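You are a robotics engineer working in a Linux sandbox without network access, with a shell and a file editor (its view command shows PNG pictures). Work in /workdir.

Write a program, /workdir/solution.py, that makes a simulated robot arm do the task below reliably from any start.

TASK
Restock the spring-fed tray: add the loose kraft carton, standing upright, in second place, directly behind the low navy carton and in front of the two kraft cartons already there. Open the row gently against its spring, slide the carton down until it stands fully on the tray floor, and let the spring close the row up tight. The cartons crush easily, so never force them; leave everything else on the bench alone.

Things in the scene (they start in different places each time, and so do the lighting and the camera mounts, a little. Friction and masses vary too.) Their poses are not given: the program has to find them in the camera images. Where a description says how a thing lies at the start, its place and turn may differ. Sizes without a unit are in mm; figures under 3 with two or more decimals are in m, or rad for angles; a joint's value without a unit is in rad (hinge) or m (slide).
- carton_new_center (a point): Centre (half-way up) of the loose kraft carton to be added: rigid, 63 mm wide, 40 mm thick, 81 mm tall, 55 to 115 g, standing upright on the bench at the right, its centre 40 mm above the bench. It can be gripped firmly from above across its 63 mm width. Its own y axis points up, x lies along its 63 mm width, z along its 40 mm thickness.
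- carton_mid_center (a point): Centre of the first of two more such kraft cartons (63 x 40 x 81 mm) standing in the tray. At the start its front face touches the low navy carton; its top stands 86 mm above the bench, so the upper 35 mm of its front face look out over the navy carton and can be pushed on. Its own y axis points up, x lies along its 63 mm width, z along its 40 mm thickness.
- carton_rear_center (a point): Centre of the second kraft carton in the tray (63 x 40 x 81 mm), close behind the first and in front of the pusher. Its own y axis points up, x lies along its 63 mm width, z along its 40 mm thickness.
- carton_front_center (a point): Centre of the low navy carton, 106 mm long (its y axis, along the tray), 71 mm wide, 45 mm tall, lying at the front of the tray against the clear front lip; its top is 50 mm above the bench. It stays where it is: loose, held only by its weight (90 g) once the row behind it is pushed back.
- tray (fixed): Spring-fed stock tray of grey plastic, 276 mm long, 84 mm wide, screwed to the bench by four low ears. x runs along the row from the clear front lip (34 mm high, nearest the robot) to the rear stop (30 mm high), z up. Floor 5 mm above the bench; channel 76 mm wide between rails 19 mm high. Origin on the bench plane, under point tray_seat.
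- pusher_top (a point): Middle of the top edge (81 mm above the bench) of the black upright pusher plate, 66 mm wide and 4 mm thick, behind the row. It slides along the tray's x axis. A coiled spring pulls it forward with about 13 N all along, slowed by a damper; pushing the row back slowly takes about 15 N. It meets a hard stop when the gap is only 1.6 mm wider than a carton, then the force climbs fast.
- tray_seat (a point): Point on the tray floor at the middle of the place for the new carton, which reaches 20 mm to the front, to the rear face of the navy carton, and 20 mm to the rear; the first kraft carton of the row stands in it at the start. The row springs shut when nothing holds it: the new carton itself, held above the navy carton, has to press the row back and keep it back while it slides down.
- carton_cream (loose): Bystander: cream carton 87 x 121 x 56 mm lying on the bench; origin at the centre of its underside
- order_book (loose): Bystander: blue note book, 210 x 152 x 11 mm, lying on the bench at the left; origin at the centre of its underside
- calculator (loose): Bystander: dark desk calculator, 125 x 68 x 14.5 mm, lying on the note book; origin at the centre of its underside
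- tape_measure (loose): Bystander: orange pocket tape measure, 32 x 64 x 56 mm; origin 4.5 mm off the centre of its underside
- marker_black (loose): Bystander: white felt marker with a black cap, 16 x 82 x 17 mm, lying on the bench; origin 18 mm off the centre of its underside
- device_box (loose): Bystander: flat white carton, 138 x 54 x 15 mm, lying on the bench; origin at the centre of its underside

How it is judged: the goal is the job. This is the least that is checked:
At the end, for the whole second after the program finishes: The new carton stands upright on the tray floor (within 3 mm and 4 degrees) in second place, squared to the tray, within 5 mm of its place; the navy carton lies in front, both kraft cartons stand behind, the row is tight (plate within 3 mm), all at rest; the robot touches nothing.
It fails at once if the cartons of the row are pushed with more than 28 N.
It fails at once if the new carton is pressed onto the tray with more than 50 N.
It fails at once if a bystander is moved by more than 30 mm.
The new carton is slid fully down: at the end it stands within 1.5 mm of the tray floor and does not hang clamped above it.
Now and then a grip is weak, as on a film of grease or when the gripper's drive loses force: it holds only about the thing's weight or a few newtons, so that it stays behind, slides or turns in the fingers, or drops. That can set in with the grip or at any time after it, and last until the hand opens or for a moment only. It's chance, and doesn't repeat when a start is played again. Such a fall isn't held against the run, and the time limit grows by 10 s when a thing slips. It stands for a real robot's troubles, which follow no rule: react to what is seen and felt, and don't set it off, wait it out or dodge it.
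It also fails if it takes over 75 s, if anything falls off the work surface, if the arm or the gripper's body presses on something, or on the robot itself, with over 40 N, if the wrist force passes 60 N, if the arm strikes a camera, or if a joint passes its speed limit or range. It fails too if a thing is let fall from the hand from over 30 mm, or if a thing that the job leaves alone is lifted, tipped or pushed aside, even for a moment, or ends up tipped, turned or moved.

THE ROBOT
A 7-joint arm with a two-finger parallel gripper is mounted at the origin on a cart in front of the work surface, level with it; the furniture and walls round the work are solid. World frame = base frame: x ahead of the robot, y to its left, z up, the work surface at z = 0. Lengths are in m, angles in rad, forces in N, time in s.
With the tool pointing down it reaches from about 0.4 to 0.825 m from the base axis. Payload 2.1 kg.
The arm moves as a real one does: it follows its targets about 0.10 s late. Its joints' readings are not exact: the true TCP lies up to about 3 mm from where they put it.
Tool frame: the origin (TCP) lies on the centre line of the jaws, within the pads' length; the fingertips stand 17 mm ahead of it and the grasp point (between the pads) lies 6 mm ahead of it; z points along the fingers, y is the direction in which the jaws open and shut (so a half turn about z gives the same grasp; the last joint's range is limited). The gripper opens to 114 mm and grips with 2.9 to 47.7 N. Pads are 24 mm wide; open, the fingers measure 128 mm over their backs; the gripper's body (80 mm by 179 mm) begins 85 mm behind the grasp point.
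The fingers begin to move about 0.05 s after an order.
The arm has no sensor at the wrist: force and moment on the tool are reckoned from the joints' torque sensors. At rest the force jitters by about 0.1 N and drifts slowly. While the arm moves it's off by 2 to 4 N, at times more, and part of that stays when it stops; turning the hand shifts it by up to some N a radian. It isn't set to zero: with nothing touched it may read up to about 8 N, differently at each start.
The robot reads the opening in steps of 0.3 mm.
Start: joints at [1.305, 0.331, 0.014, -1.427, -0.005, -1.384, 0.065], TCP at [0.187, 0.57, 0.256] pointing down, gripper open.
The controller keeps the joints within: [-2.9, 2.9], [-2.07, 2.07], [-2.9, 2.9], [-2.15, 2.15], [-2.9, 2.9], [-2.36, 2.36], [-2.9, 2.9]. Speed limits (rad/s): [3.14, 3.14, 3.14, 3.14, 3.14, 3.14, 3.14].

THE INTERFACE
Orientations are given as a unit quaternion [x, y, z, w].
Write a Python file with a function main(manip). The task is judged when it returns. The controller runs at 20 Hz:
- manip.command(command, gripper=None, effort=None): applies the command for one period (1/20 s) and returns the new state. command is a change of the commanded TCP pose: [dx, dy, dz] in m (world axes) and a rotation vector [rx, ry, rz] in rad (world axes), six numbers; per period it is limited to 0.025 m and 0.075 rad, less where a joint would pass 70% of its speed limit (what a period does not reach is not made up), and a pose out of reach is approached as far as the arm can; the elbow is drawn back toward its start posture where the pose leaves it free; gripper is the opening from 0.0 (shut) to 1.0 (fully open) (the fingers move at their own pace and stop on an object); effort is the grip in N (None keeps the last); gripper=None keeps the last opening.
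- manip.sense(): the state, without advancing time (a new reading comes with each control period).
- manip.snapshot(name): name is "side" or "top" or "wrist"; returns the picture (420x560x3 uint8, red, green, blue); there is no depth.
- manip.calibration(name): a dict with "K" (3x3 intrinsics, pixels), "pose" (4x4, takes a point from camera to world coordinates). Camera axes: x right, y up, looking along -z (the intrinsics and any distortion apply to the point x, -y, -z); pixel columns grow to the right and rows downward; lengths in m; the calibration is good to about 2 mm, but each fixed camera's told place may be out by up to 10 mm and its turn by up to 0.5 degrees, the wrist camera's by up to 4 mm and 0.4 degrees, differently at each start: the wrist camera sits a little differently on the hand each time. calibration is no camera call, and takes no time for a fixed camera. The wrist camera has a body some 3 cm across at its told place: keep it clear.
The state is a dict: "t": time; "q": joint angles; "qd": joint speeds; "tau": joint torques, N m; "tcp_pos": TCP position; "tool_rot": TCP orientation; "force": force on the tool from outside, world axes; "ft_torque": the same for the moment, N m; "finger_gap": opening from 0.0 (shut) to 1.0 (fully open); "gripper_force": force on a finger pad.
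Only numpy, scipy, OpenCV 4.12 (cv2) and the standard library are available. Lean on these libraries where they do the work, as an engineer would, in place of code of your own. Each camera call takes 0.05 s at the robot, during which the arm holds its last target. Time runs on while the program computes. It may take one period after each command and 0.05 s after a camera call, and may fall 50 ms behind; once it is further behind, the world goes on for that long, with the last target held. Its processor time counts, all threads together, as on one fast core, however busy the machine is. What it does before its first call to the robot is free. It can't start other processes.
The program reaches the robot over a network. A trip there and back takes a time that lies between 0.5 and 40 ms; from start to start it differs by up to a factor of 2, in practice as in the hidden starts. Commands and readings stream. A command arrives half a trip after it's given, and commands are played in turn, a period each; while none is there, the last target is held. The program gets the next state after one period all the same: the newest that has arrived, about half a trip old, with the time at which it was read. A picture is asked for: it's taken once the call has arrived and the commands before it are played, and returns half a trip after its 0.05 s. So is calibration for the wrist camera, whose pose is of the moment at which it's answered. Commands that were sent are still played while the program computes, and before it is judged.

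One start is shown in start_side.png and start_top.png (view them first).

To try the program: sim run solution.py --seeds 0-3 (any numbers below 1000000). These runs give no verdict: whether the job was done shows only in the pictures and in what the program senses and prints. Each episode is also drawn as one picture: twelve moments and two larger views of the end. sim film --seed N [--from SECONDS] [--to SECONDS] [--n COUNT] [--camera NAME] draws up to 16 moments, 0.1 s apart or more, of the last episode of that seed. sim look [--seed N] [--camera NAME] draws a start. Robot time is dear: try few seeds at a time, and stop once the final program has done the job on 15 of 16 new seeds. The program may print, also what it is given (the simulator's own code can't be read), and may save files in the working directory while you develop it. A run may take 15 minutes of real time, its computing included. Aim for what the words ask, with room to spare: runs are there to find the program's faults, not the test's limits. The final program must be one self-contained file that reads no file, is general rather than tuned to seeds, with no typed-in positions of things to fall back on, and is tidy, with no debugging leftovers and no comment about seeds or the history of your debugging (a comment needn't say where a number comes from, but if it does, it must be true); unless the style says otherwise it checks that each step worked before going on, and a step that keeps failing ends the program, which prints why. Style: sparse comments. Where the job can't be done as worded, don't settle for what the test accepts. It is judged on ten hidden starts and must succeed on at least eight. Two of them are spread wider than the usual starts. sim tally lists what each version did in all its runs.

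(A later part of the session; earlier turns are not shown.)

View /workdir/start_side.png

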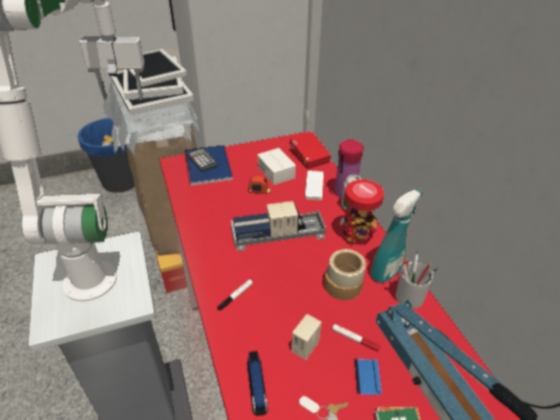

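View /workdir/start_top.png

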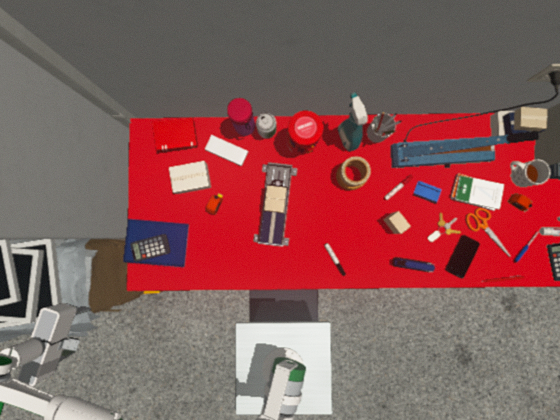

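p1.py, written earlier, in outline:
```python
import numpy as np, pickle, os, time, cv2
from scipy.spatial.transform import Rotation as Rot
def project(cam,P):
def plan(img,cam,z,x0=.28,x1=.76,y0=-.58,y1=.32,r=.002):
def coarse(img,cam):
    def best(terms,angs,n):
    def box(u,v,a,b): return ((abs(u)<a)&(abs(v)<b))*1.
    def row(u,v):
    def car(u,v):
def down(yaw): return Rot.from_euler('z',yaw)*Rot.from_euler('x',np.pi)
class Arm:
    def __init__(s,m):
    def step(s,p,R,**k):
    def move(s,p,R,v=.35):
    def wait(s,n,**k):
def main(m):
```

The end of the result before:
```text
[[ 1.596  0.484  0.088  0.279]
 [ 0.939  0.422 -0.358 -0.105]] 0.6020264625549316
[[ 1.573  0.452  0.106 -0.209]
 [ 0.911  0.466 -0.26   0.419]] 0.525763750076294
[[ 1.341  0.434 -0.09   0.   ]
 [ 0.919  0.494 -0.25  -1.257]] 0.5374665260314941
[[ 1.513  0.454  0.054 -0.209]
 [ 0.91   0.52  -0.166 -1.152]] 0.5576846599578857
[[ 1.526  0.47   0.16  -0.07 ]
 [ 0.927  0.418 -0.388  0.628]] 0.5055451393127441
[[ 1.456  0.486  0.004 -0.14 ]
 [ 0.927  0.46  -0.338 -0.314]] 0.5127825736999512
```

```bash
cd /workdir; sim run p1.py --seeds 4-5; cat > v1.py <<'E'
import pickle,glob,cv2,numpy as np
for k,f in enumerate(sorted(glob.glob('d/p1*'))):
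    V=pickle.load(open(f,'rb'))[0]
    ims=[v[1][...,::-1] for v in V[2:]]
    cv2.imwrite(f'm{k+1}.png',np.vstack([np.hstack(ims[:3]),np.hstack(ims[3:])]))
E
python3 v1.py
```

View /workdir/m1.png

View /workdir/m2.png

```text
seed 4: ran (12.05 s, 0.38 s of it while the program computed)
  peaks (forces smoothed over 0.04 s; joint_speed as a share of its limit): {'wrist_N': 1.03, 'joint_speed': 0.2}
  printed:
    (np.float32(1.518357), np.float64(0.4920000000000002), np.float64(0.046000000000000596), np.float64(-0.20943951023931956)) (np.float32(0.9084173), np.float64(0.5560000000000003), np.float64(-0.1739999999999996), np.float64(-1.1519173063162575)) 0.4833
    3.4333 [ 0.0031 -0.0015  0.0028] [-0.006  -0.0004 -0.0002] [-0.1687  4.5804  0.0878] [ 0.5524  0.1658 -0.3973 -1.7824  0.0619 -1.2074  0.3475]
    4.55 [ 0.0022 -0.0022  0.0016] [-0.0063  0.0015 -0.001 ] [-1.4574  4.9433 -0.0374] [ 0.4156  0.2619 -0.2902 -1.8119  0.0772 -1.0818  0.3088]
    5.5667 [ 0.0035 -0.0008  0.0028] [-0.005  -0.0047  0.0017] [-1.936   5.6134 -0.3144] [ 0.441   0.1535 -0.2504 -1.9311  0.0368 -1.0584  0.3833]
    7.8917 [ 0.0038 -0.0019  0.0028] [-0.0041  0.0035 -0.001 ] [ 3.6198  7.0998 -2.7784] [ 0.0274  0.3534 -0.2914 -1.5487  0.0997 -1.2572  0.8749]
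    9.0083 [ 0.0019 -0.002   0.001 ] [-0.0029  0.0073 -0.0005] [1.7312 4.4202 0.4905] [-0.0893  0.4196 -0.1999 -1.592   0.0837 -1.145   0.845 ]
    10.025 [ 0.0032 -0.0015  0.0028] [-0.0042  0.0016  0.001 ] [ 1.7388  6.507  -0.6483] [-0.0482  0.3438 -0.149  -1.6863  0.0508 -1.1164  0.94  ]
seed 5: ran (12.81 s, 0.26 s of it while the program computed)
  peaks (forces smoothed over 0.04 s; joint_speed as a share of its limit): {'wrist_N': 1.02, 'joint_speed': 0.41}
  printed:
    (np.float32(1.5400202), np.float64(0.4940000000000002), np.float64(0.1600000000000007), np.float64(-0.06981317007977318)) (np.float32(0.91819686), np.float64(0.43800000000000017), np.float64(-0.3999999999999998), np.float64(0.6283185307179586)) 0.3667
    2.9167 [ 0.0028 -0.0013  0.0025] [-0.0061 -0.0006 -0.0007] [ 3.4015 -4.4482 -0.6323] [ 0.7045  0.2089 -0.3367 -1.7305  0.0668 -1.216   0.4217]
    4.0333 [ 0.0021 -0.0021  0.0014] [-0.0065  0.0008 -0.0009] [ 3.5302 -5.7569  1.4601] [ 0.5848  0.3011 -0.2434 -1.7576  0.0739 -1.0954  0.3886]
    5.0417 [ 0.0031 -0.0006  0.0028] [-0.004  -0.0049  0.0013] [ 4.6882 -2.5984  0.3266] [ 0.6104  0.1978 -0.2015 -1.877   0.0384 -1.0681  0.4628]
    8.65 [ 0.0032 -0.0023  0.0022] [-0.0033 -0.0032  0.0015] [ 3.4523 -1.5669  0.1053] [-0.538   0.3904 -0.2538 -1.4945  0.1002 -1.2649 -1.4332]
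    9.7667 [ 0.0023 -0.0014  0.0009] [-0.0023 -0.0015  0.0006] [ 3.4718 -2.2892  1.1609] [-0.5548  0.427  -0.1632 -1.5756  0.0732 -1.1424 -1.3629]
    10.7833 [ 0.0022 -0.0013  0.0028] [-0.0026 -0.0035  0.0005] [ 2.354  -3.0565  0.5291] [-0.6589  0.402  -0.1332 -1.6028  0.058  -1.1363 -1.4346]
seed 4 drawn, picture: /workdir/pics/film_3_4.png
seed 5 drawn, picture: /workdir/pics/film_3_5.png
2 run
```

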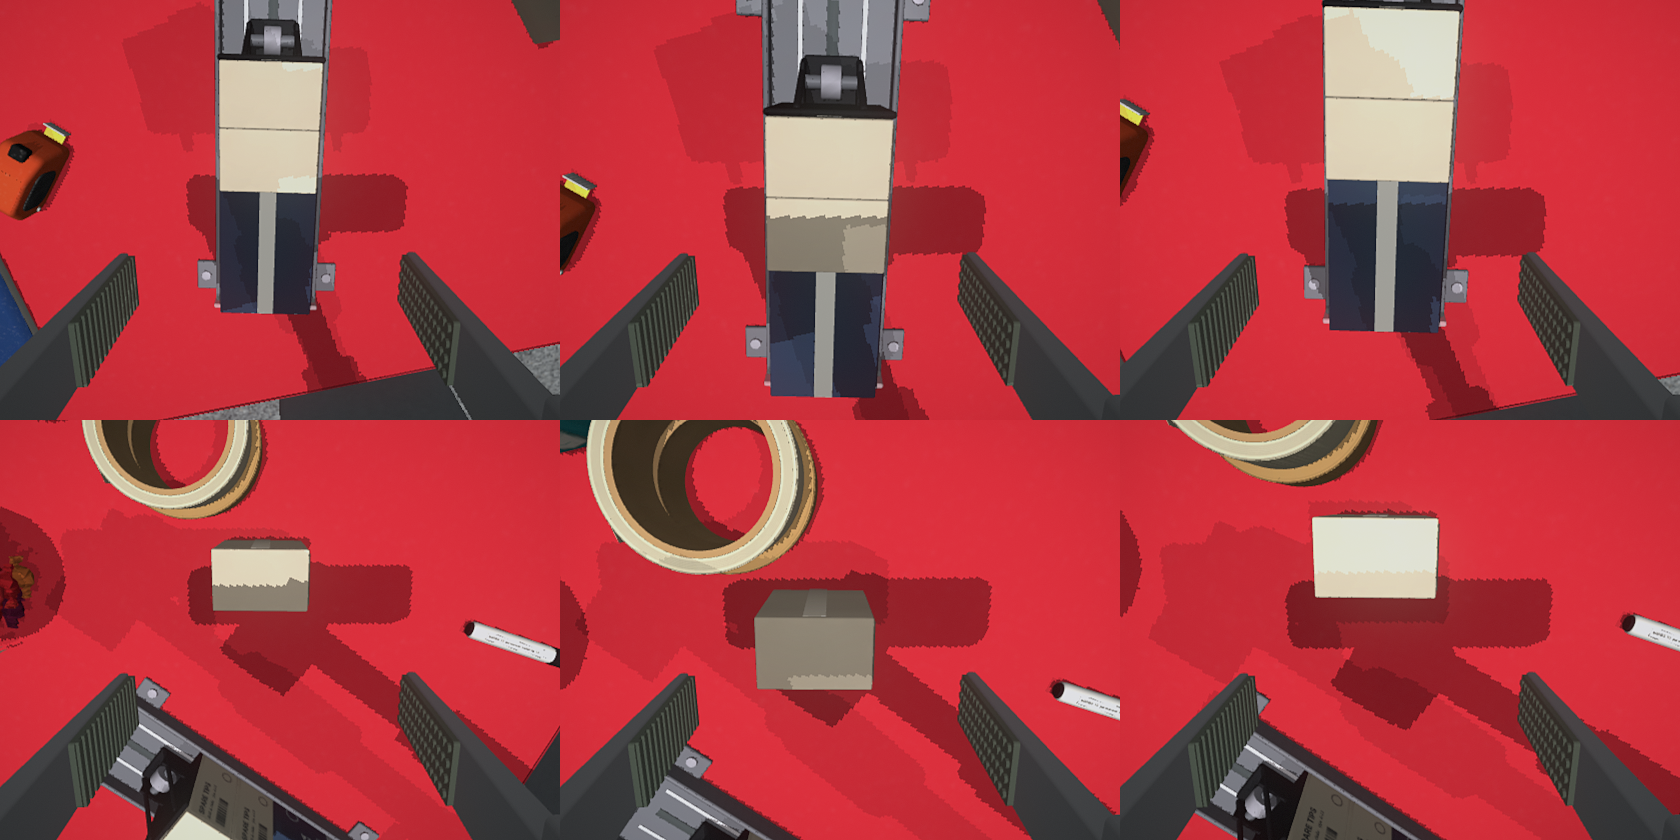

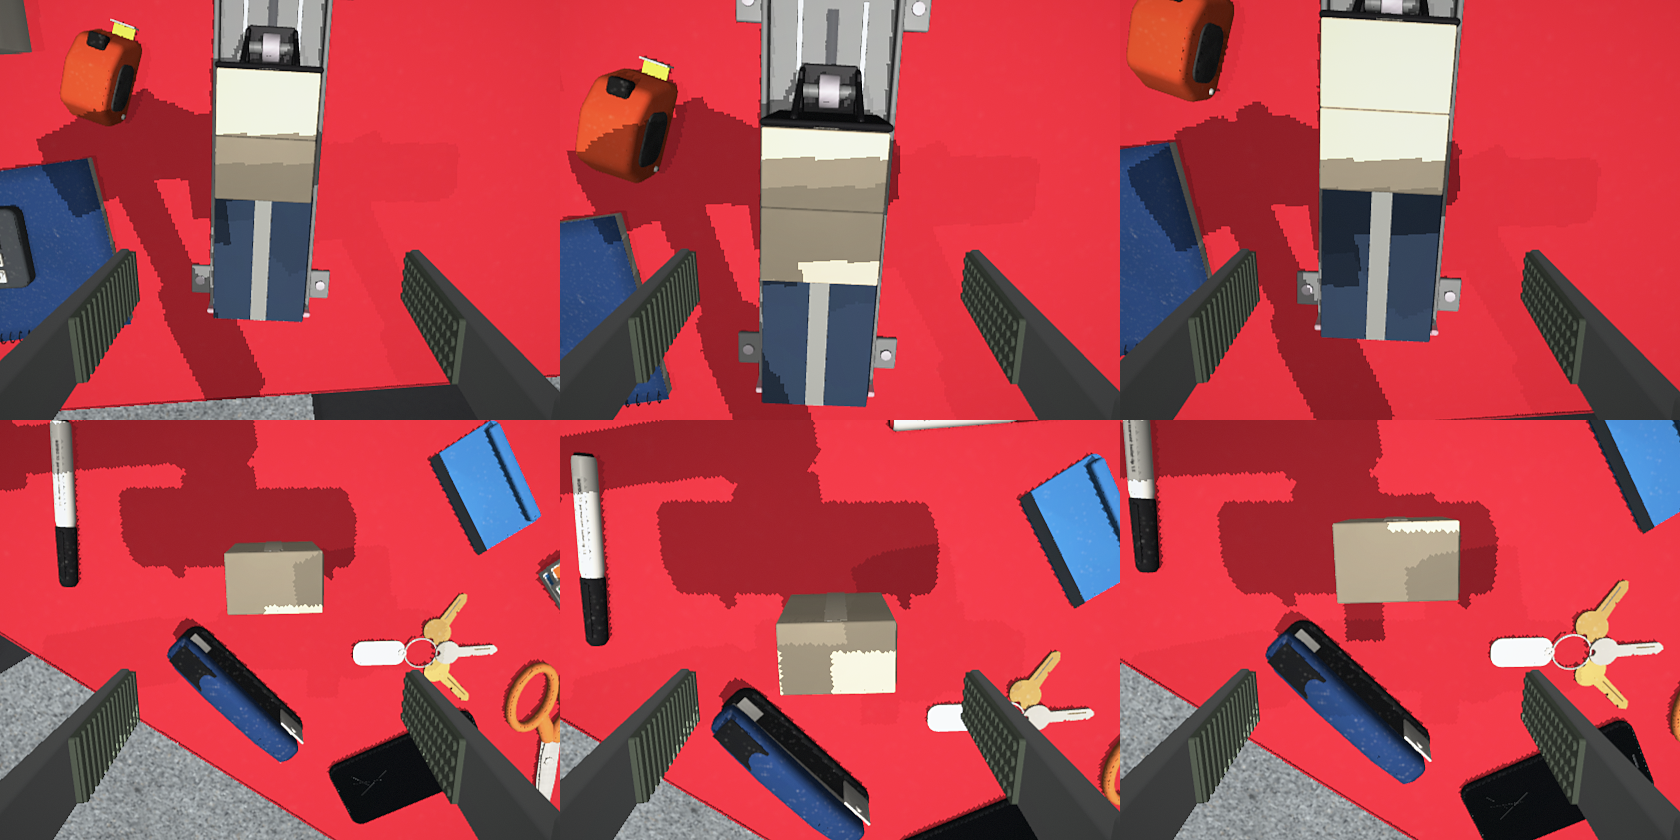

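```bash
cd /workdir; cat > v2.py <<'E'
import pickle,glob,cv2,numpy as np
from p1 import *
np.set_printoptions(precision=4,suppress=True)
rows=[]
for k,f in enumerate(sorted(glob.glob('d/p1*'))):
    V=pickle.load(open(f,'rb'))[0]
    for n,im,c,s in V[2:]:
        T=np.eye(4);T[:3,:3]=Rot.from_quat(s['tool_rot']).as_matrix();T[:3,3]=s['tcp_pos']
        H=np.linalg.inv(T)@c['pose']; print(H[:3,3],Rot.from_matrix(H[:3,:3]).as_euler('xyz',degrees=True),c['K'][0],c['K'][1,2])
    n,im,c,s=V[3]
    cam={'K':c['K'],'pose':H}
    big=cv2.resize(im[...,::-1],None,fx=5,fy=5,interpolation=cv2.INTER_CUBIC)
    for sg in(1,-1):
        P=np.array([[.012,.064,-.06],[.012,.064,.017],[.012,.057,.017],[-.012,.057,.017],[-.012,.057,-.03],[.012,.057,-.03],[.012,.057,.017]])*[1,sg,1]
        cv2.polylines(big,[np.int32((project(cam,P)+.5)*5)],False,(0,255,0),1)
    rows.append(np.hstack([big[1150:,:800],big[1150:,1950:]]))
    for p in [(150,265),(240,230),(330,240),(260,260),(100,300),(30,380),(300,30),(80,50),(330,130)]: print(p,im[p[1],p[0]],end=';')
    print()
cv2.imwrite('m1.png',np.vstack(rows))
E
python3 v2.py
```

View /workdir/m1.png

View /workdir/pics/film_3_4.png

```text
[ 0.08    0.0035 -0.1624] [164.1866  -0.0003  90.0067] [451.2062   0.     275.7868] 212.98009776978037
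[ 0.0801  0.0035 -0.1625] [164.1949  -0.0042  90.0062] [451.2062   0.     275.7868] 212.98009776978037
[ 0.0801  0.0035 -0.1625] [164.2029  -0.007   90.0018] [451.2062   0.     275.7868] 212.98009776978037
[ 0.0801  0.0035 -0.1625] [164.195   -0.0042  90.0062] [451.2062   0.     275.7868] 212.98009776978037
[ 0.0801  0.0035 -0.1625] [164.195   -0.0039  90.0065] [451.2062   0.     275.7868] 212.98009776978037
[ 0.08    0.0035 -0.1625] [164.1978  -0.0076  90.0026] [451.2062   0.     275.7868] 212.98009776978037
(150, 265) [214  47  59];(240, 230) [135 127 111];(330, 240) [143  36  40];(260, 260) [133 124 110];(100, 300) [44 44 40];(30, 380) [51 52 54];(300, 30) [134 136 144];(80, 50) [205  44  56];(330, 130) [222 213 185];
[ 0.0801  0.0035 -0.1625] [164.195   -0.0041  90.0062] [451.2062   0.     275.7868] 212.98009776978037
[ 0.0801  0.0035 -0.1625] [164.1951  -0.0041  90.0062] [451.2062   0.     275.7868] 212.98009776978037
[ 0.0801  0.0035 -0.1625] [164.195   -0.0042  90.0063] [451.2062   0.     275.7868] 212.98009776978037
[ 0.0801  0.0035 -0.1625] [164.1933  -0.0132  90.0035] [451.2062   0.     275.7868] 212.98009776978037
[ 0.0801  0.0035 -0.1625] [164.1936  -0.0076  90.003 ] [451.2062   0.     275.7868] 212.98009776978037
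[ 0.0801  0.0035 -0.1625] [164.195   -0.004   90.0063] [451.2062   0.     275.7868] 212.98009776978037
(150, 265) [152  32  40];(240, 230) [153 142 122];(330, 240) [231  54  66];(260, 260) [137 126 107];(100, 300) [73 80 68];(30, 380) [53 54 54];(300, 30) [177 179 175];(80, 50) [233  56  71];(330, 130) [31 31 32];
```

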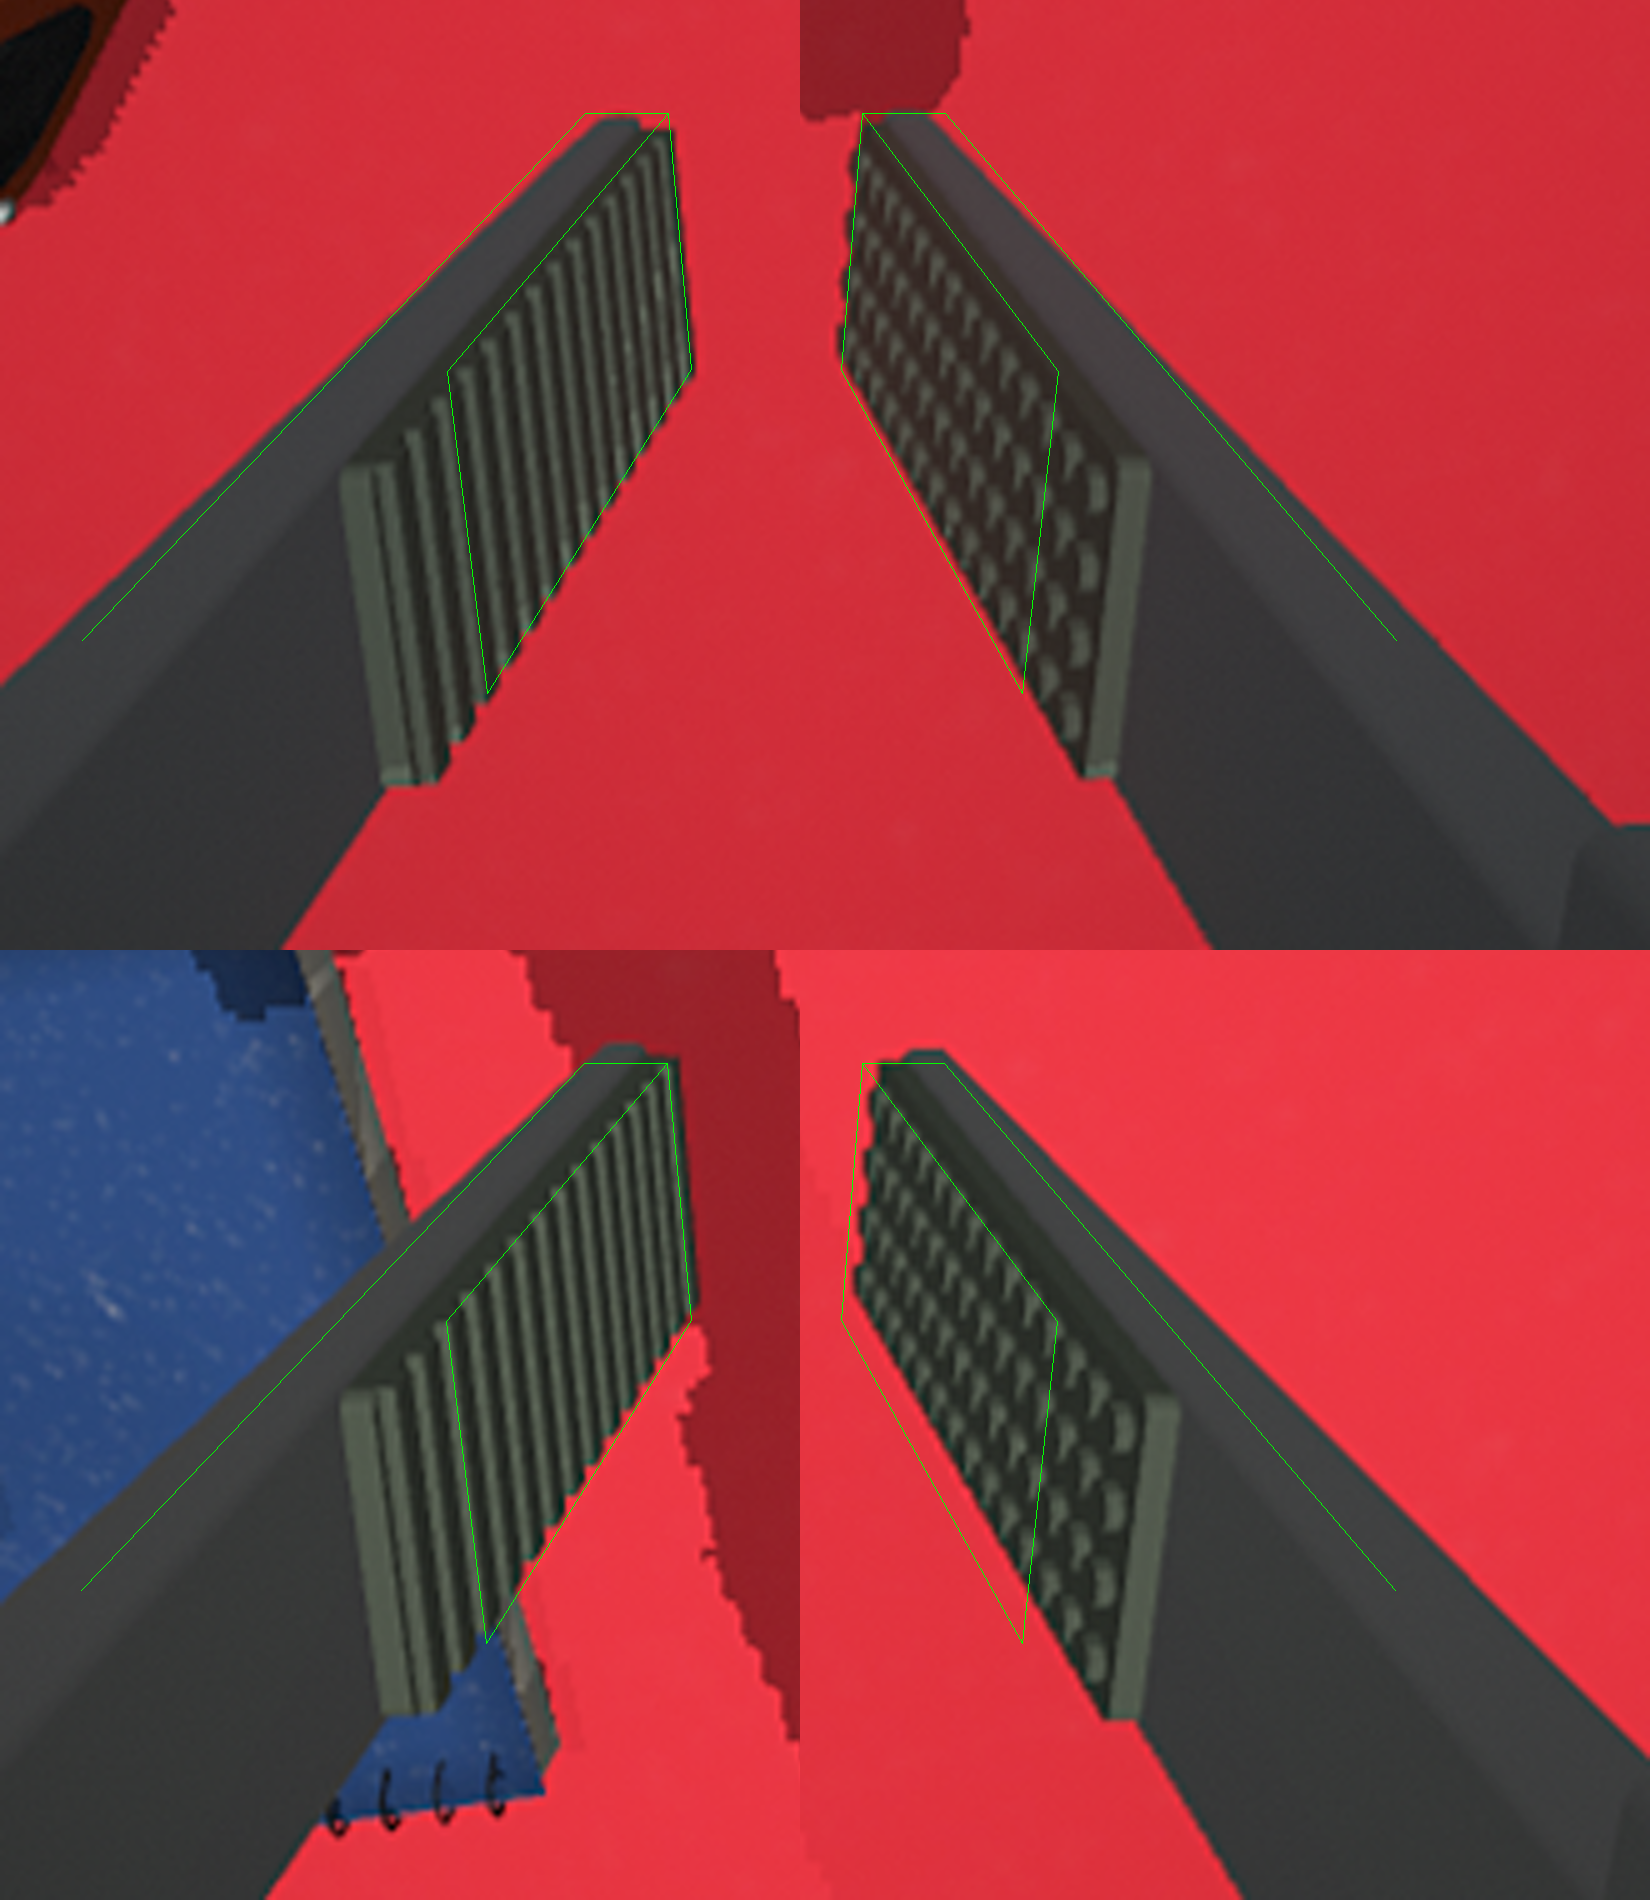

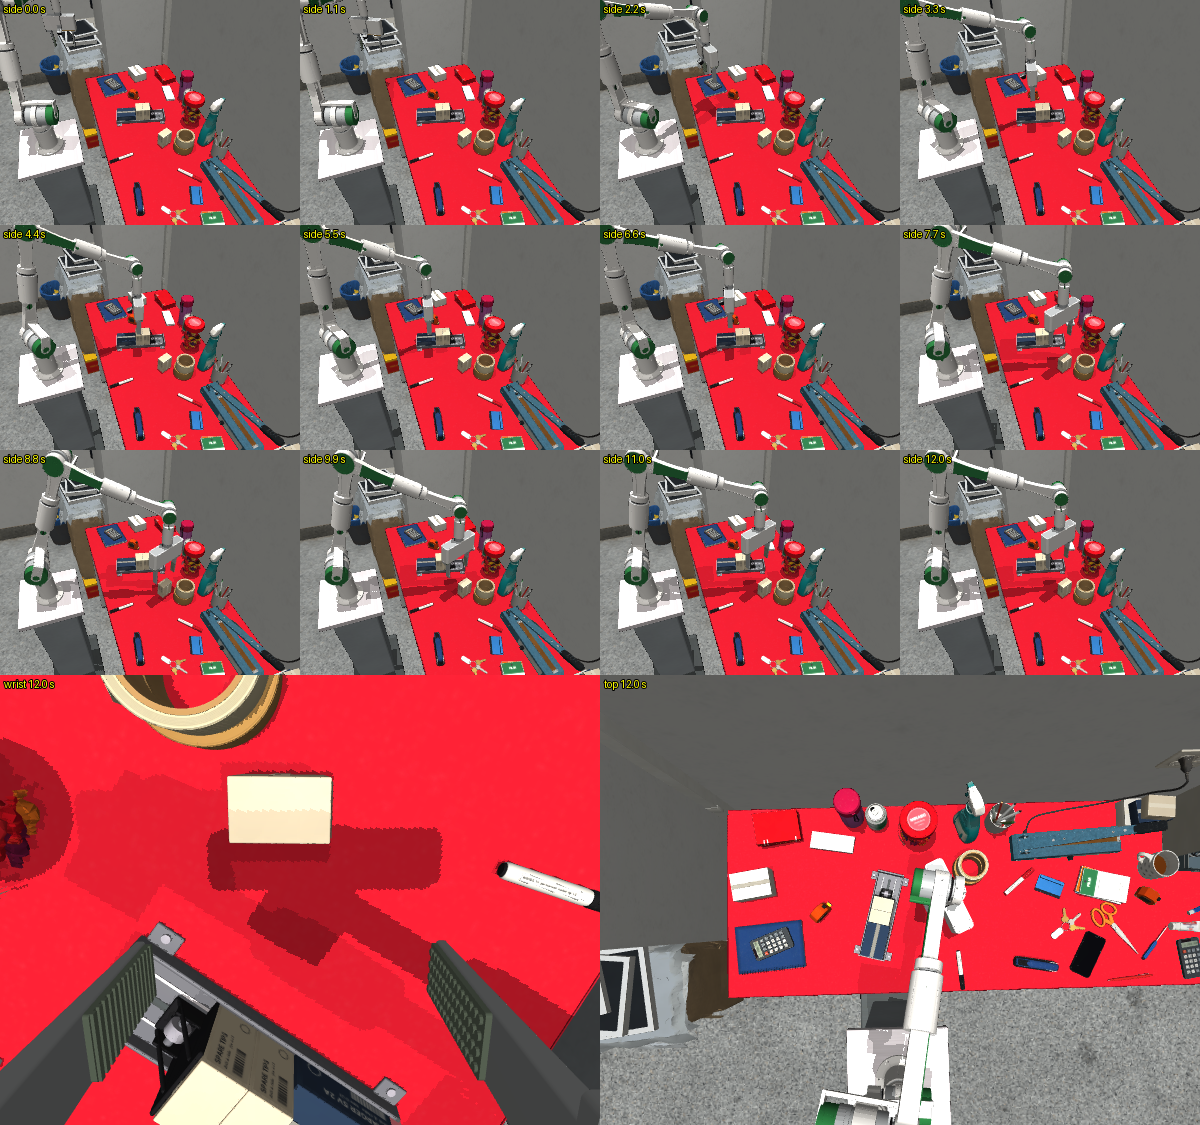

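```bash
cd /workdir; cat > vis.py <<'E'
import itertools

import cv2
import numpy as np
from scipy.optimize import least_squares
from scipy.spatial.transform import Rotation as Rot

THICK, WIDE, TALL = 0.040, 0.063, 0.081
FLOOR, NAVY_TOP, ROW_TOP = 0.005, 0.050, 0.086
TIP, PAD_HALF, FULL_GAP = 0.017, 0.012, 0.114
CORNERS = np.array(list(itertools.product((-0.5, 0.5), repeat=3))) * (THICK, WIDE, TALL)


def pose(xyz=(0, 0, 0), yaw=0.0, pitch=0.0, roll=0.0):
    T = np.eye(4)
    T[:3, :3] = Rot.from_euler("ZYX", (yaw, pitch, roll)).as_matrix()
    T[:3, 3] = xyz
    return T


def apply(T, points):
    return np.asarray(points) @ T[:3, :3].T + T[:3, 3]


def tool_pose(state):
    T = pose(state["tcp_pos"])
    T[:3, :3] = Rot.from_quat(state["tool_rot"]).as_matrix()
    return T


def ramp(x, low, high):
    return np.clip((x - low) / (high - low), 0, 1)


class View:
    def __init__(self, image, K, cam, tool=None):
        self.image, self.K, self.cam, self.tool = image, K, cam, tool
        r, g, b = cv2.split(cv2.GaussianBlur(image.astype(np.float32), (0, 0), 0.6) + 1)
        self.solid = ramp(g / r, 0.35, 0.65)
        self.kraft = ramp(g / r, 0.45, 0.75) * ramp((r - b) / r, 0.02, 0.10) * ramp(r, 55, 75)
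        self.pale = ramp(np.minimum(r, g), 115, 155)
        self.navy = ramp(b - r, 0, 15) * (g < 115) * (b < 155)

    def project(self, points):
        p = (points - self.cam[:3, 3]) @ self.cam[:3, :3]
        return p[..., :2] / p[..., 2:] * (-self.K[0, 0], self.K[1, 1]) + self.K[:2, 2]

    def sample(self, mask, uv, border=0.0):
        uv = uv.astype(np.float32)
        return cv2.remap(getattr(self, mask), uv[..., 0], uv[..., 1], cv2.INTER_LINEAR, borderValue=border)


def find_edges(view, mask, uv, normal, reach):
    """Offset along each outward normal at which the mask falls off, or NaN."""
    steps = np.arange(-reach - 3, reach + 4)
    profile = view.sample(mask, uv[:, None] + steps[:, None] * normal[:, None], np.nan)
    windows = np.lib.stride_tricks.sliding_window_view(profile, 7, axis=1)
    fall = np.nan_to_num(windows[..., :3].mean(-1) - windows[..., 4:].mean(-1))
    best = np.argmax(fall - 0.3 * np.abs(steps[3:-3]) / reach, axis=1)
    rows = np.arange(len(uv))
    offset = steps[3:-3][best] + windows[rows, best].sum(-1) - 3.5
    return np.where(fall[rows, best] > 0.7, offset, np.nan)


def fit_edges(views, edges, place, start, spread, reaches=(14, 8, 4, 3)):
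    x = np.zeros(len(start))
    for reach in reaches:
        T, found, total = [place(start + x * spread, v) for v in views], [], 0
        for view, Tv in zip(views, T):
            for mask, a, b, inside in edges(Tv, view):
                points = np.linspace(a, b, max(int(np.linalg.norm(np.subtract(a, b)) / 0.002), 6))[1:-1]
                uv = view.project(apply(Tv, points))
                along = (uv[-1] - uv[0]) / np.linalg.norm(uv[-1] - uv[0])
                normal = np.array([along[1], -along[0]])
                normal *= np.sign(normal @ (uv[0] - view.project(apply(Tv, inside))))
                normal = np.tile(normal, (len(uv), 1))
                offset = find_edges(view, mask, uv, normal, reach)
                ok = np.isfinite(offset)
                total += np.all((uv > 5) & (uv < (555, 415)), axis=1).sum()
                found.append((view, points[ok], normal[ok], (uv * normal).sum(1)[ok] + offset[ok]))
        groups = [(v, *(np.concatenate([f[i] for f in found if f[0] is v]) for i in (1, 2, 3))) for v in views]

        def misfit(x):
            return np.concatenate([(v.project(apply(place(start + x * spread, v), p)) * n).sum(1) - d
                                   for v, p, n, d in groups] + [x])

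        x = least_squares(misfit, x, loss="cauchy", f_scale=reach / 4, max_nfev=8, xtol=1e-3, ftol=1e-3).x
    global LAST
    LAST=(groups,[place(start + x * spread, v) for v in views])
    return start + x * spread, np.sum(np.abs(misfit(x)[:-len(x)]) < 1.5) / max(total, 1)


def carton_edges(T, view):
    hull = cv2.convexHull(view.project(apply(T, CORNERS)).astype(np.float32), returnPoints=False).ravel()
    return [("kraft", CORNERS[i], CORNERS[j], (0, 0, 0)) for i, j in zip(hull, np.roll(hull, 1))]


def tray_edges(T, view):
    edges = [("kraft", (-0.02, -0.03, ROW_TOP), (-0.02, 0.03, ROW_TOP), (0, 0, ROW_TOP))]
    for s in (-1, 1):
        edges += [("solid", (-0.10, s * 0.042, 0.019), (0.115, s * 0.042, 0.019), (0, 0, 0.019)),
                  ("kraft", (-0.02, s * WIDE / 2, ROW_TOP), (0.06, s * WIDE / 2, ROW_TOP), (0, 0, ROW_TOP))]
    return edges


def finger_edges(T, view):
    edges = []
    for y in (-FULL_GAP / 2, FULL_GAP / 2):
        corner, inside = (-PAD_HALF, y, TIP), (0, y, 0)
        edges += [("solid", corner, (PAD_HALF, y, TIP), inside), ("solid", corner, (-PAD_HALF, y, -0.03), inside)]
    return edges
E
cat > v3.py <<'E'
import pickle,glob,time,vis
from vis import *
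np.set_printoptions(precision=4,suppress=True)
def draw(ims=None):
    out=[]
    for (v,p,n,d),T in zip(*vis.LAST):
        im=cv2.resize(v.image[...,::-1],None,fx=1,fy=1)
        uv=v.project(apply(T,p)); r=(uv*n).sum(1)-d
        for q,e in zip(uv,r): cv2.circle(im,tuple(np.int32(q+.5)),1,(0,255,0) if abs(e)<1.5 else (255,0,255),-1)
        out.append(im)
    return out
if __name__=='__main__':
  rows=[]
  for k,f in enumerate(sorted(glob.glob('d/p1*'))):
    V,row,car,log=pickle.load(open(f,'rb'))
    W=[View(im,c['K'],c['pose'].copy(),tool_pose(s)) for n,im,c,s in V[2:]]
    pl=lambda p,v:v.tool@pose(p)
    for v in W: print('fing',fit_edges([v],finger_edges,pl,np.zeros(3),np.full(3,.004)))
    t=time.time();sh,q=fit_edges(W,finger_edges,pl,np.zeros(3),np.full(3,.004));print(sh,q,time.time()-t)
    for v in W: v.cam[:3,3]-=v.tool[:3,:3]@sh
    ims=[]
    for v in W[:3]:
        t=time.time();print('tray',fit_edges([v],tray_edges,lambda p,v:pose(p[:3],p[3]),np.array([row[1],row[2],0,row[3]]),np.array([.02,.02,.003,.1]),(30,14,8,4,3)),time.time()-t); ims+=draw()
    for v in W[3:]:
        t=time.time();print('car',fit_edges([v],carton_edges,lambda p,v:pose(p[:3],p[3]),np.array([car[1],car[2],TALL/2,car[3]]),np.array([.02,.02,.003,.1]),(30,14,8,4,3)),time.time()-t); ims+=draw()
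    rows+=[np.hstack(ims[:3]),np.hstack(ims[3:])]
    if k==0:
        cv2.imwrite('m2.png',np.vstack([np.hstack([v.kraft for v in W[:3]]),np.hstack([v.kraft for v in W[3:]])])*255)
        for p,q,s in log[40:90:2]: print(s['t'],p,(s['tcp_pos']-p)*1e3,np.degrees((Rot.from_quat(s['tool_rot'])*Rot.from_quat(q).inv()).as_rotvec()),s['force'])
  cv2.imwrite('m1.png',np.vstack(rows))
E
python3 v3.py
```

View /workdir/m1.png

View /workdir/m2.png

```text
fing (array([ 0.0004,  0.0005, -0.    ]), np.float64(0.9193548387096774))
fing (array([ 0.0004,  0.0004, -0.0001]), np.float64(0.9032258064516129))
fing (array([ 0.0005,  0.0004, -0.0001]), np.float64(0.9032258064516129))
fing (array([ 0.0012, -0.    ,  0.0008]), np.float64(0.5161290322580645))
fing (array([0.0006, 0.0003, 0.0003]), np.float64(0.7580645161290323))
fing (array([ 0.0011, -0.    ,  0.0009]), np.float64(0.5483870967741935))
[0.0005 0.0004 0.0003] 0.7768817204301075 0.05251932144165039
tray (array([ 0.4994,  0.0446, -0.0026, -0.2398]), np.float64(0.9867109634551495)) 0.03103327751159668
tray (array([ 0.4989,  0.0444, -0.0026, -0.2392]), np.float64(0.9331210191082803)) 0.03207707405090332
tray (array([ 0.4987,  0.0444, -0.0029, -0.2405]), np.float64(0.9487179487179487)) 0.0266571044921875
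car (array([ 0.567 , -0.1751,  0.0324, -1.1604]), np.float64(1.0)) 0.02962327003479004
car (array([ 0.5664, -0.1752,  0.0345, -1.1603]), np.float64(1.0)) 0.027376413345336914
car (array([ 0.5667, -0.1762,  0.0352, -1.1662]), np.float64(0.9470588235294117)) 0.026966333389282227
2.5333 [0.4348 0.1044 0.2053] [-10.7142  15.9862   4.8508] [-0.1909  0.0198  3.0586] [-5.5108  6.6414 -1.4562]
2.6333 [0.4443 0.0866 0.2035] [-9.1497 13.2874  4.5883] [-0.1856 -0.0091  2.6038] [-3.4848  5.1885  0.2225]
2.7333 [0.452  0.0721 0.202 ] [-7.5897 10.0969  4.2715] [-0.194   0.0002  2.0864] [-3.2349  6.9652  0.0937]
2.8333 [0.4578 0.0613 0.2009] [-5.8052  6.5221  3.9221] [-0.2025  0.0065  1.5121] [-1.3785  5.1533 -0.569 ]
2.9333 [0.4614 0.0546 0.2002] [-3.7594  1.6636  3.6376] [-0.2368  0.0065  0.8227] [-2.8392  6.7431 -1.3159]
3.0333 [0.4627 0.0522 0.2   ] [-0.8834 -2.3765  3.3463] [-0.2619 -0.0201  0.1147] [-4.2471  5.0531  0.4325]
3.1333 [0.4627 0.0522 0.2   ] [ 0.8694 -3.2524  2.9852] [-0.2194 -0.0058 -0.1917] [-3.8328  5.9335  0.4469]
3.2333 [0.4627 0.0522 0.2   ] [ 1.6382 -2.4466  2.5054] [-0.2796  0.0372 -0.1191] [-2.4667  5.2676 -0.295 ]
3.3333 [0.4627 0.0522 0.2   ] [ 2.3466 -1.7899  2.2038] [-0.3447  0.0604 -0.0424] [-1.8764  5.5223  1.0244]
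3.4333 [0.4627 0.0522 0.2   ] [ 3.0708 -1.4978  2.8213] [-0.3459 -0.0211 -0.01  ] [-0.1687  4.5804  0.0878]
3.6 [0.4645 0.0518 0.1962] [ 1.6901 -1.134   6.9925] [-0.3138 -0.1211 -0.0007] [-0.1045  5.4965  0.1062]
3.7 [0.4693 0.0508 0.1865] [-2.1278 -0.1    13.5994] [-0.301  -0.1079  0.0816] [-2.689   5.0611  0.6486]
3.8 [0.4756 0.0495 0.1735] [-4.6627  0.301  16.747 ] [-0.2974  0.0078  0.1261] [-2.8895  5.7406  1.3655]
3.9 [0.4823 0.0481 0.1598] [-4.8701  0.0714 16.9298] [-0.3037  0.0068  0.0662] [-2.2935  7.0639 -1.8963]
4.0 [0.488  0.0468 0.1481] [-3.3971 -0.4346 14.5786] [-0.3169 -0.0668  0.0122] [-2.8295  4.7135 -0.26  ]
4.1 [0.4915 0.0461 0.141 ] [-0.4318 -1.3261  9.9927] [-0.317  -0.1902 -0.056 ] [-3.091   4.525   0.7381]
4.2 [0.492 0.046 0.14 ] [ 1.792  -3.4727  4.1044] [-0.349  -0.0747 -0.2269] [-1.385   4.6802 -0.3256]
4.3 [0.492 0.046 0.14 ] [ 2.3962 -3.0111  2.6412] [-0.2879 -0.0423 -0.1904] [-1.4964  3.6806 -0.0541]
4.4 [0.492 0.046 0.14 ] [ 2.3375 -2.6315  1.7499] [-0.3391  0.0507 -0.1161] [-1.815   4.5548  0.2487]
4.5 [0.492 0.046 0.14 ] [ 2.1518 -2.2861  1.4212] [-0.3611  0.098  -0.0703] [-1.2632  4.8352  0.0655]
4.6667 [0.4909 0.0462 0.14  ] [ 3.3158 -2.2749  2.086 ] [-0.3442  0.0304 -0.039 ] [-1.5564  5.1269 -0.3068]
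4.7667 [0.4831 0.0479 0.14  ] [ 8.8559 -3.6292  2.2957] [-0.3556  0.0353 -0.0533] [-0.7058  4.0006 -0.2327]
4.8667 [0.4709 0.0505 0.14  ] [13.2565 -5.4196  2.4813] [-0.3529  0.0309 -0.1593] [ 0.6002  5.8684 -0.6903]
4.9667 [0.4578 0.0533 0.14  ] [14.3486 -5.7276  2.755 ] [-0.3244  0.0204 -0.1991] [-1.0475  5.1416 -1.0501]
5.0667 [0.4474 0.0555 0.14  ] [12.0374 -4.9059  2.9912] [-0.3055  0.0107 -0.171 ] [-0.8666  5.336  -1.0285]
fing (array([ 0.0025,  0.0011, -0.0008]), np.float64(0.9193548387096774))
fing (array([ 0.0025,  0.0011, -0.0006]), np.float64(0.967741935483871))
fing (array([ 0.0025,  0.0011, -0.0007]), np.float64(0.9838709677419355))
fing (array([ 0.0026,  0.001 , -0.0007]), np.float64(0.3870967741935484))
fing (array([ 0.0025,  0.0011, -0.0008]), np.float64(0.8548387096774194))
fing (array([ 0.0024,  0.0011, -0.0008]), np.float64(0.6129032258064516))
[ 0.0025  0.0011 -0.0007] 0.7876344086021505 0.055670738220214844
tray (array([ 0.4943,  0.1634, -0.0021, -0.1234]), np.float64(0.8823529411764706)) 0.026442527770996094
tray (array([ 0.4935,  0.1632, -0.0024, -0.1233]), np.float64(0.9426751592356688)) 0.028071165084838867
tray (array([ 0.4932,  0.1629, -0.0031, -0.1239]), np.float64(0.9460431654676259)) 0.02696514129638672
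car (array([ 0.4415, -0.4049,  0.0325,  0.6545]), np.float64(0.9352941176470588)) 0.026714563369750977
car (array([ 0.4405, -0.405 ,  0.0329,  0.6539]), np.float64(0.9823529411764705)) 0.026947975158691406
car (array([ 0.442 , -0.404 ,  0.0352,  0.6536]), np.float64(0.9470588235294117)) 0.02553844451904297
[ WARN:0@0.992] global loadsave.cpp:1063 imwrite_ Unsupported depth image for selected encoder is fallbacked to CV_8U.
```

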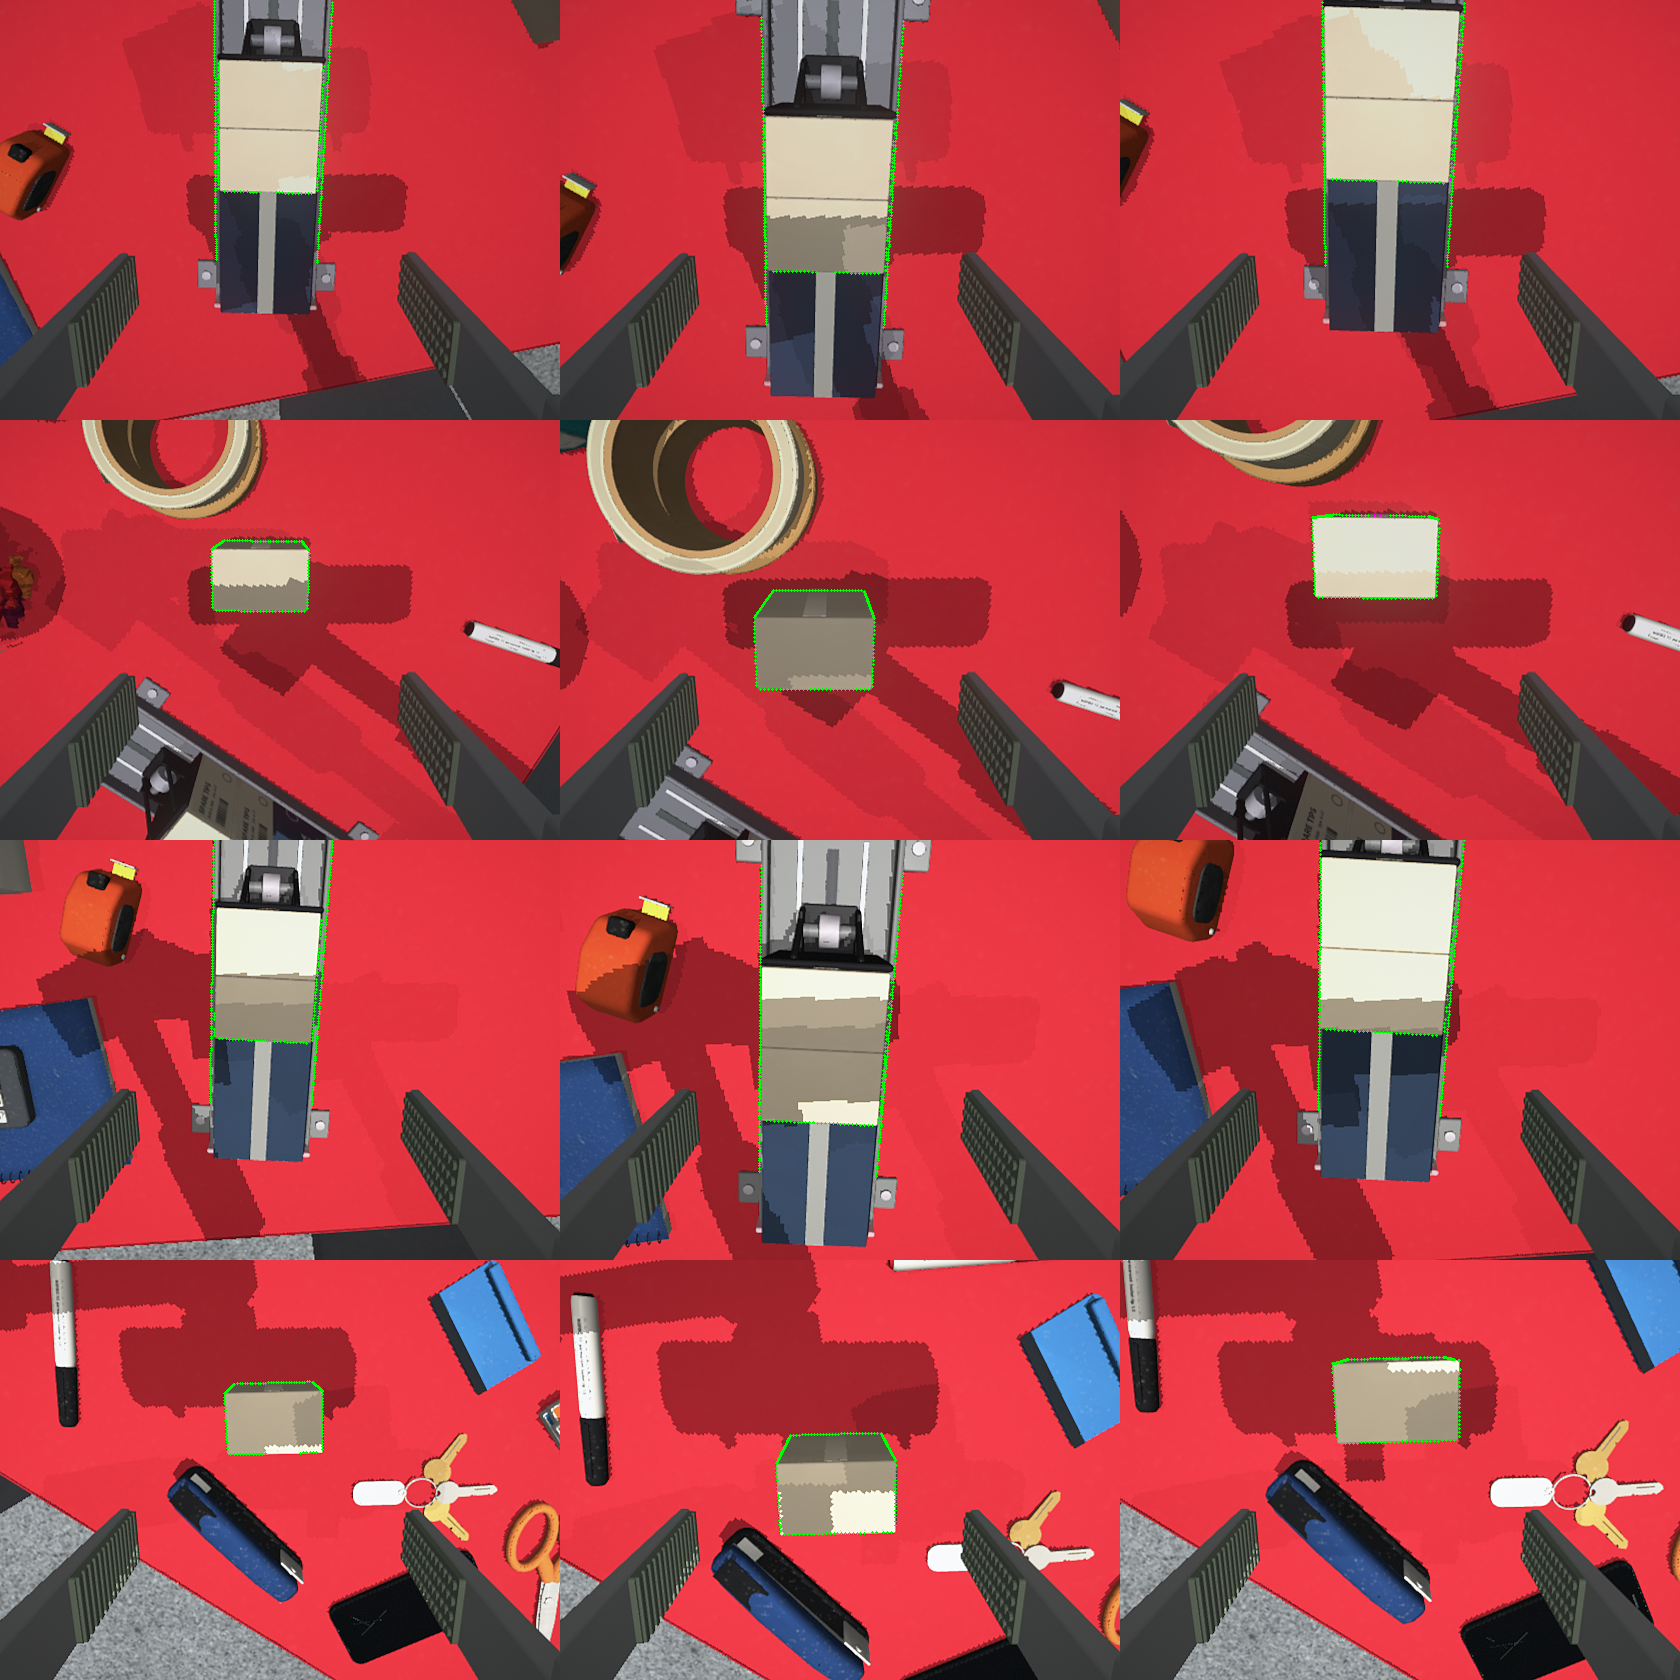

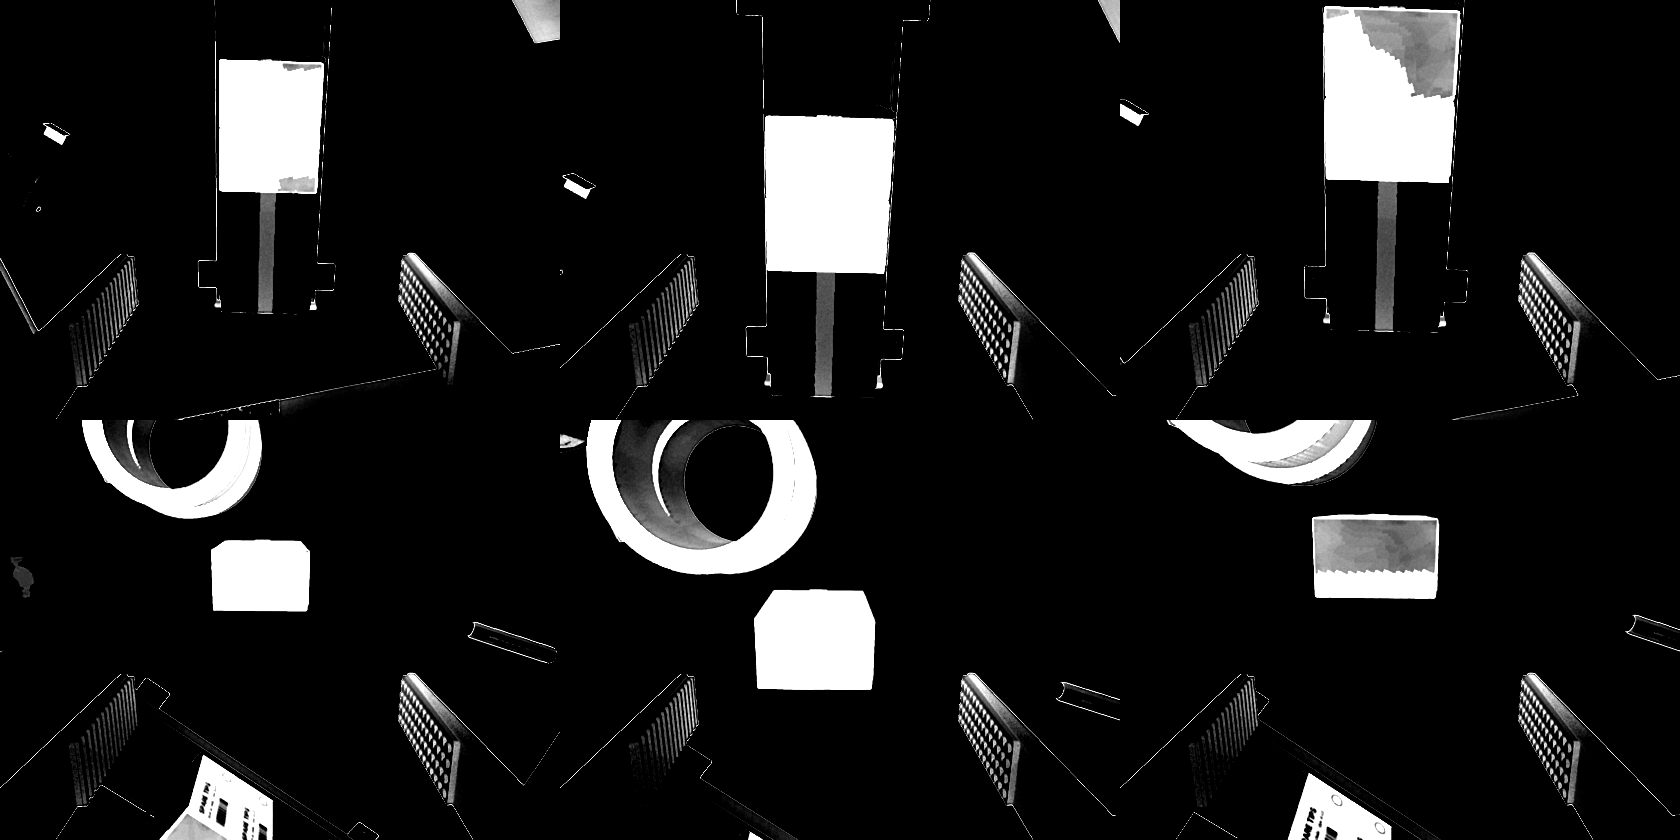

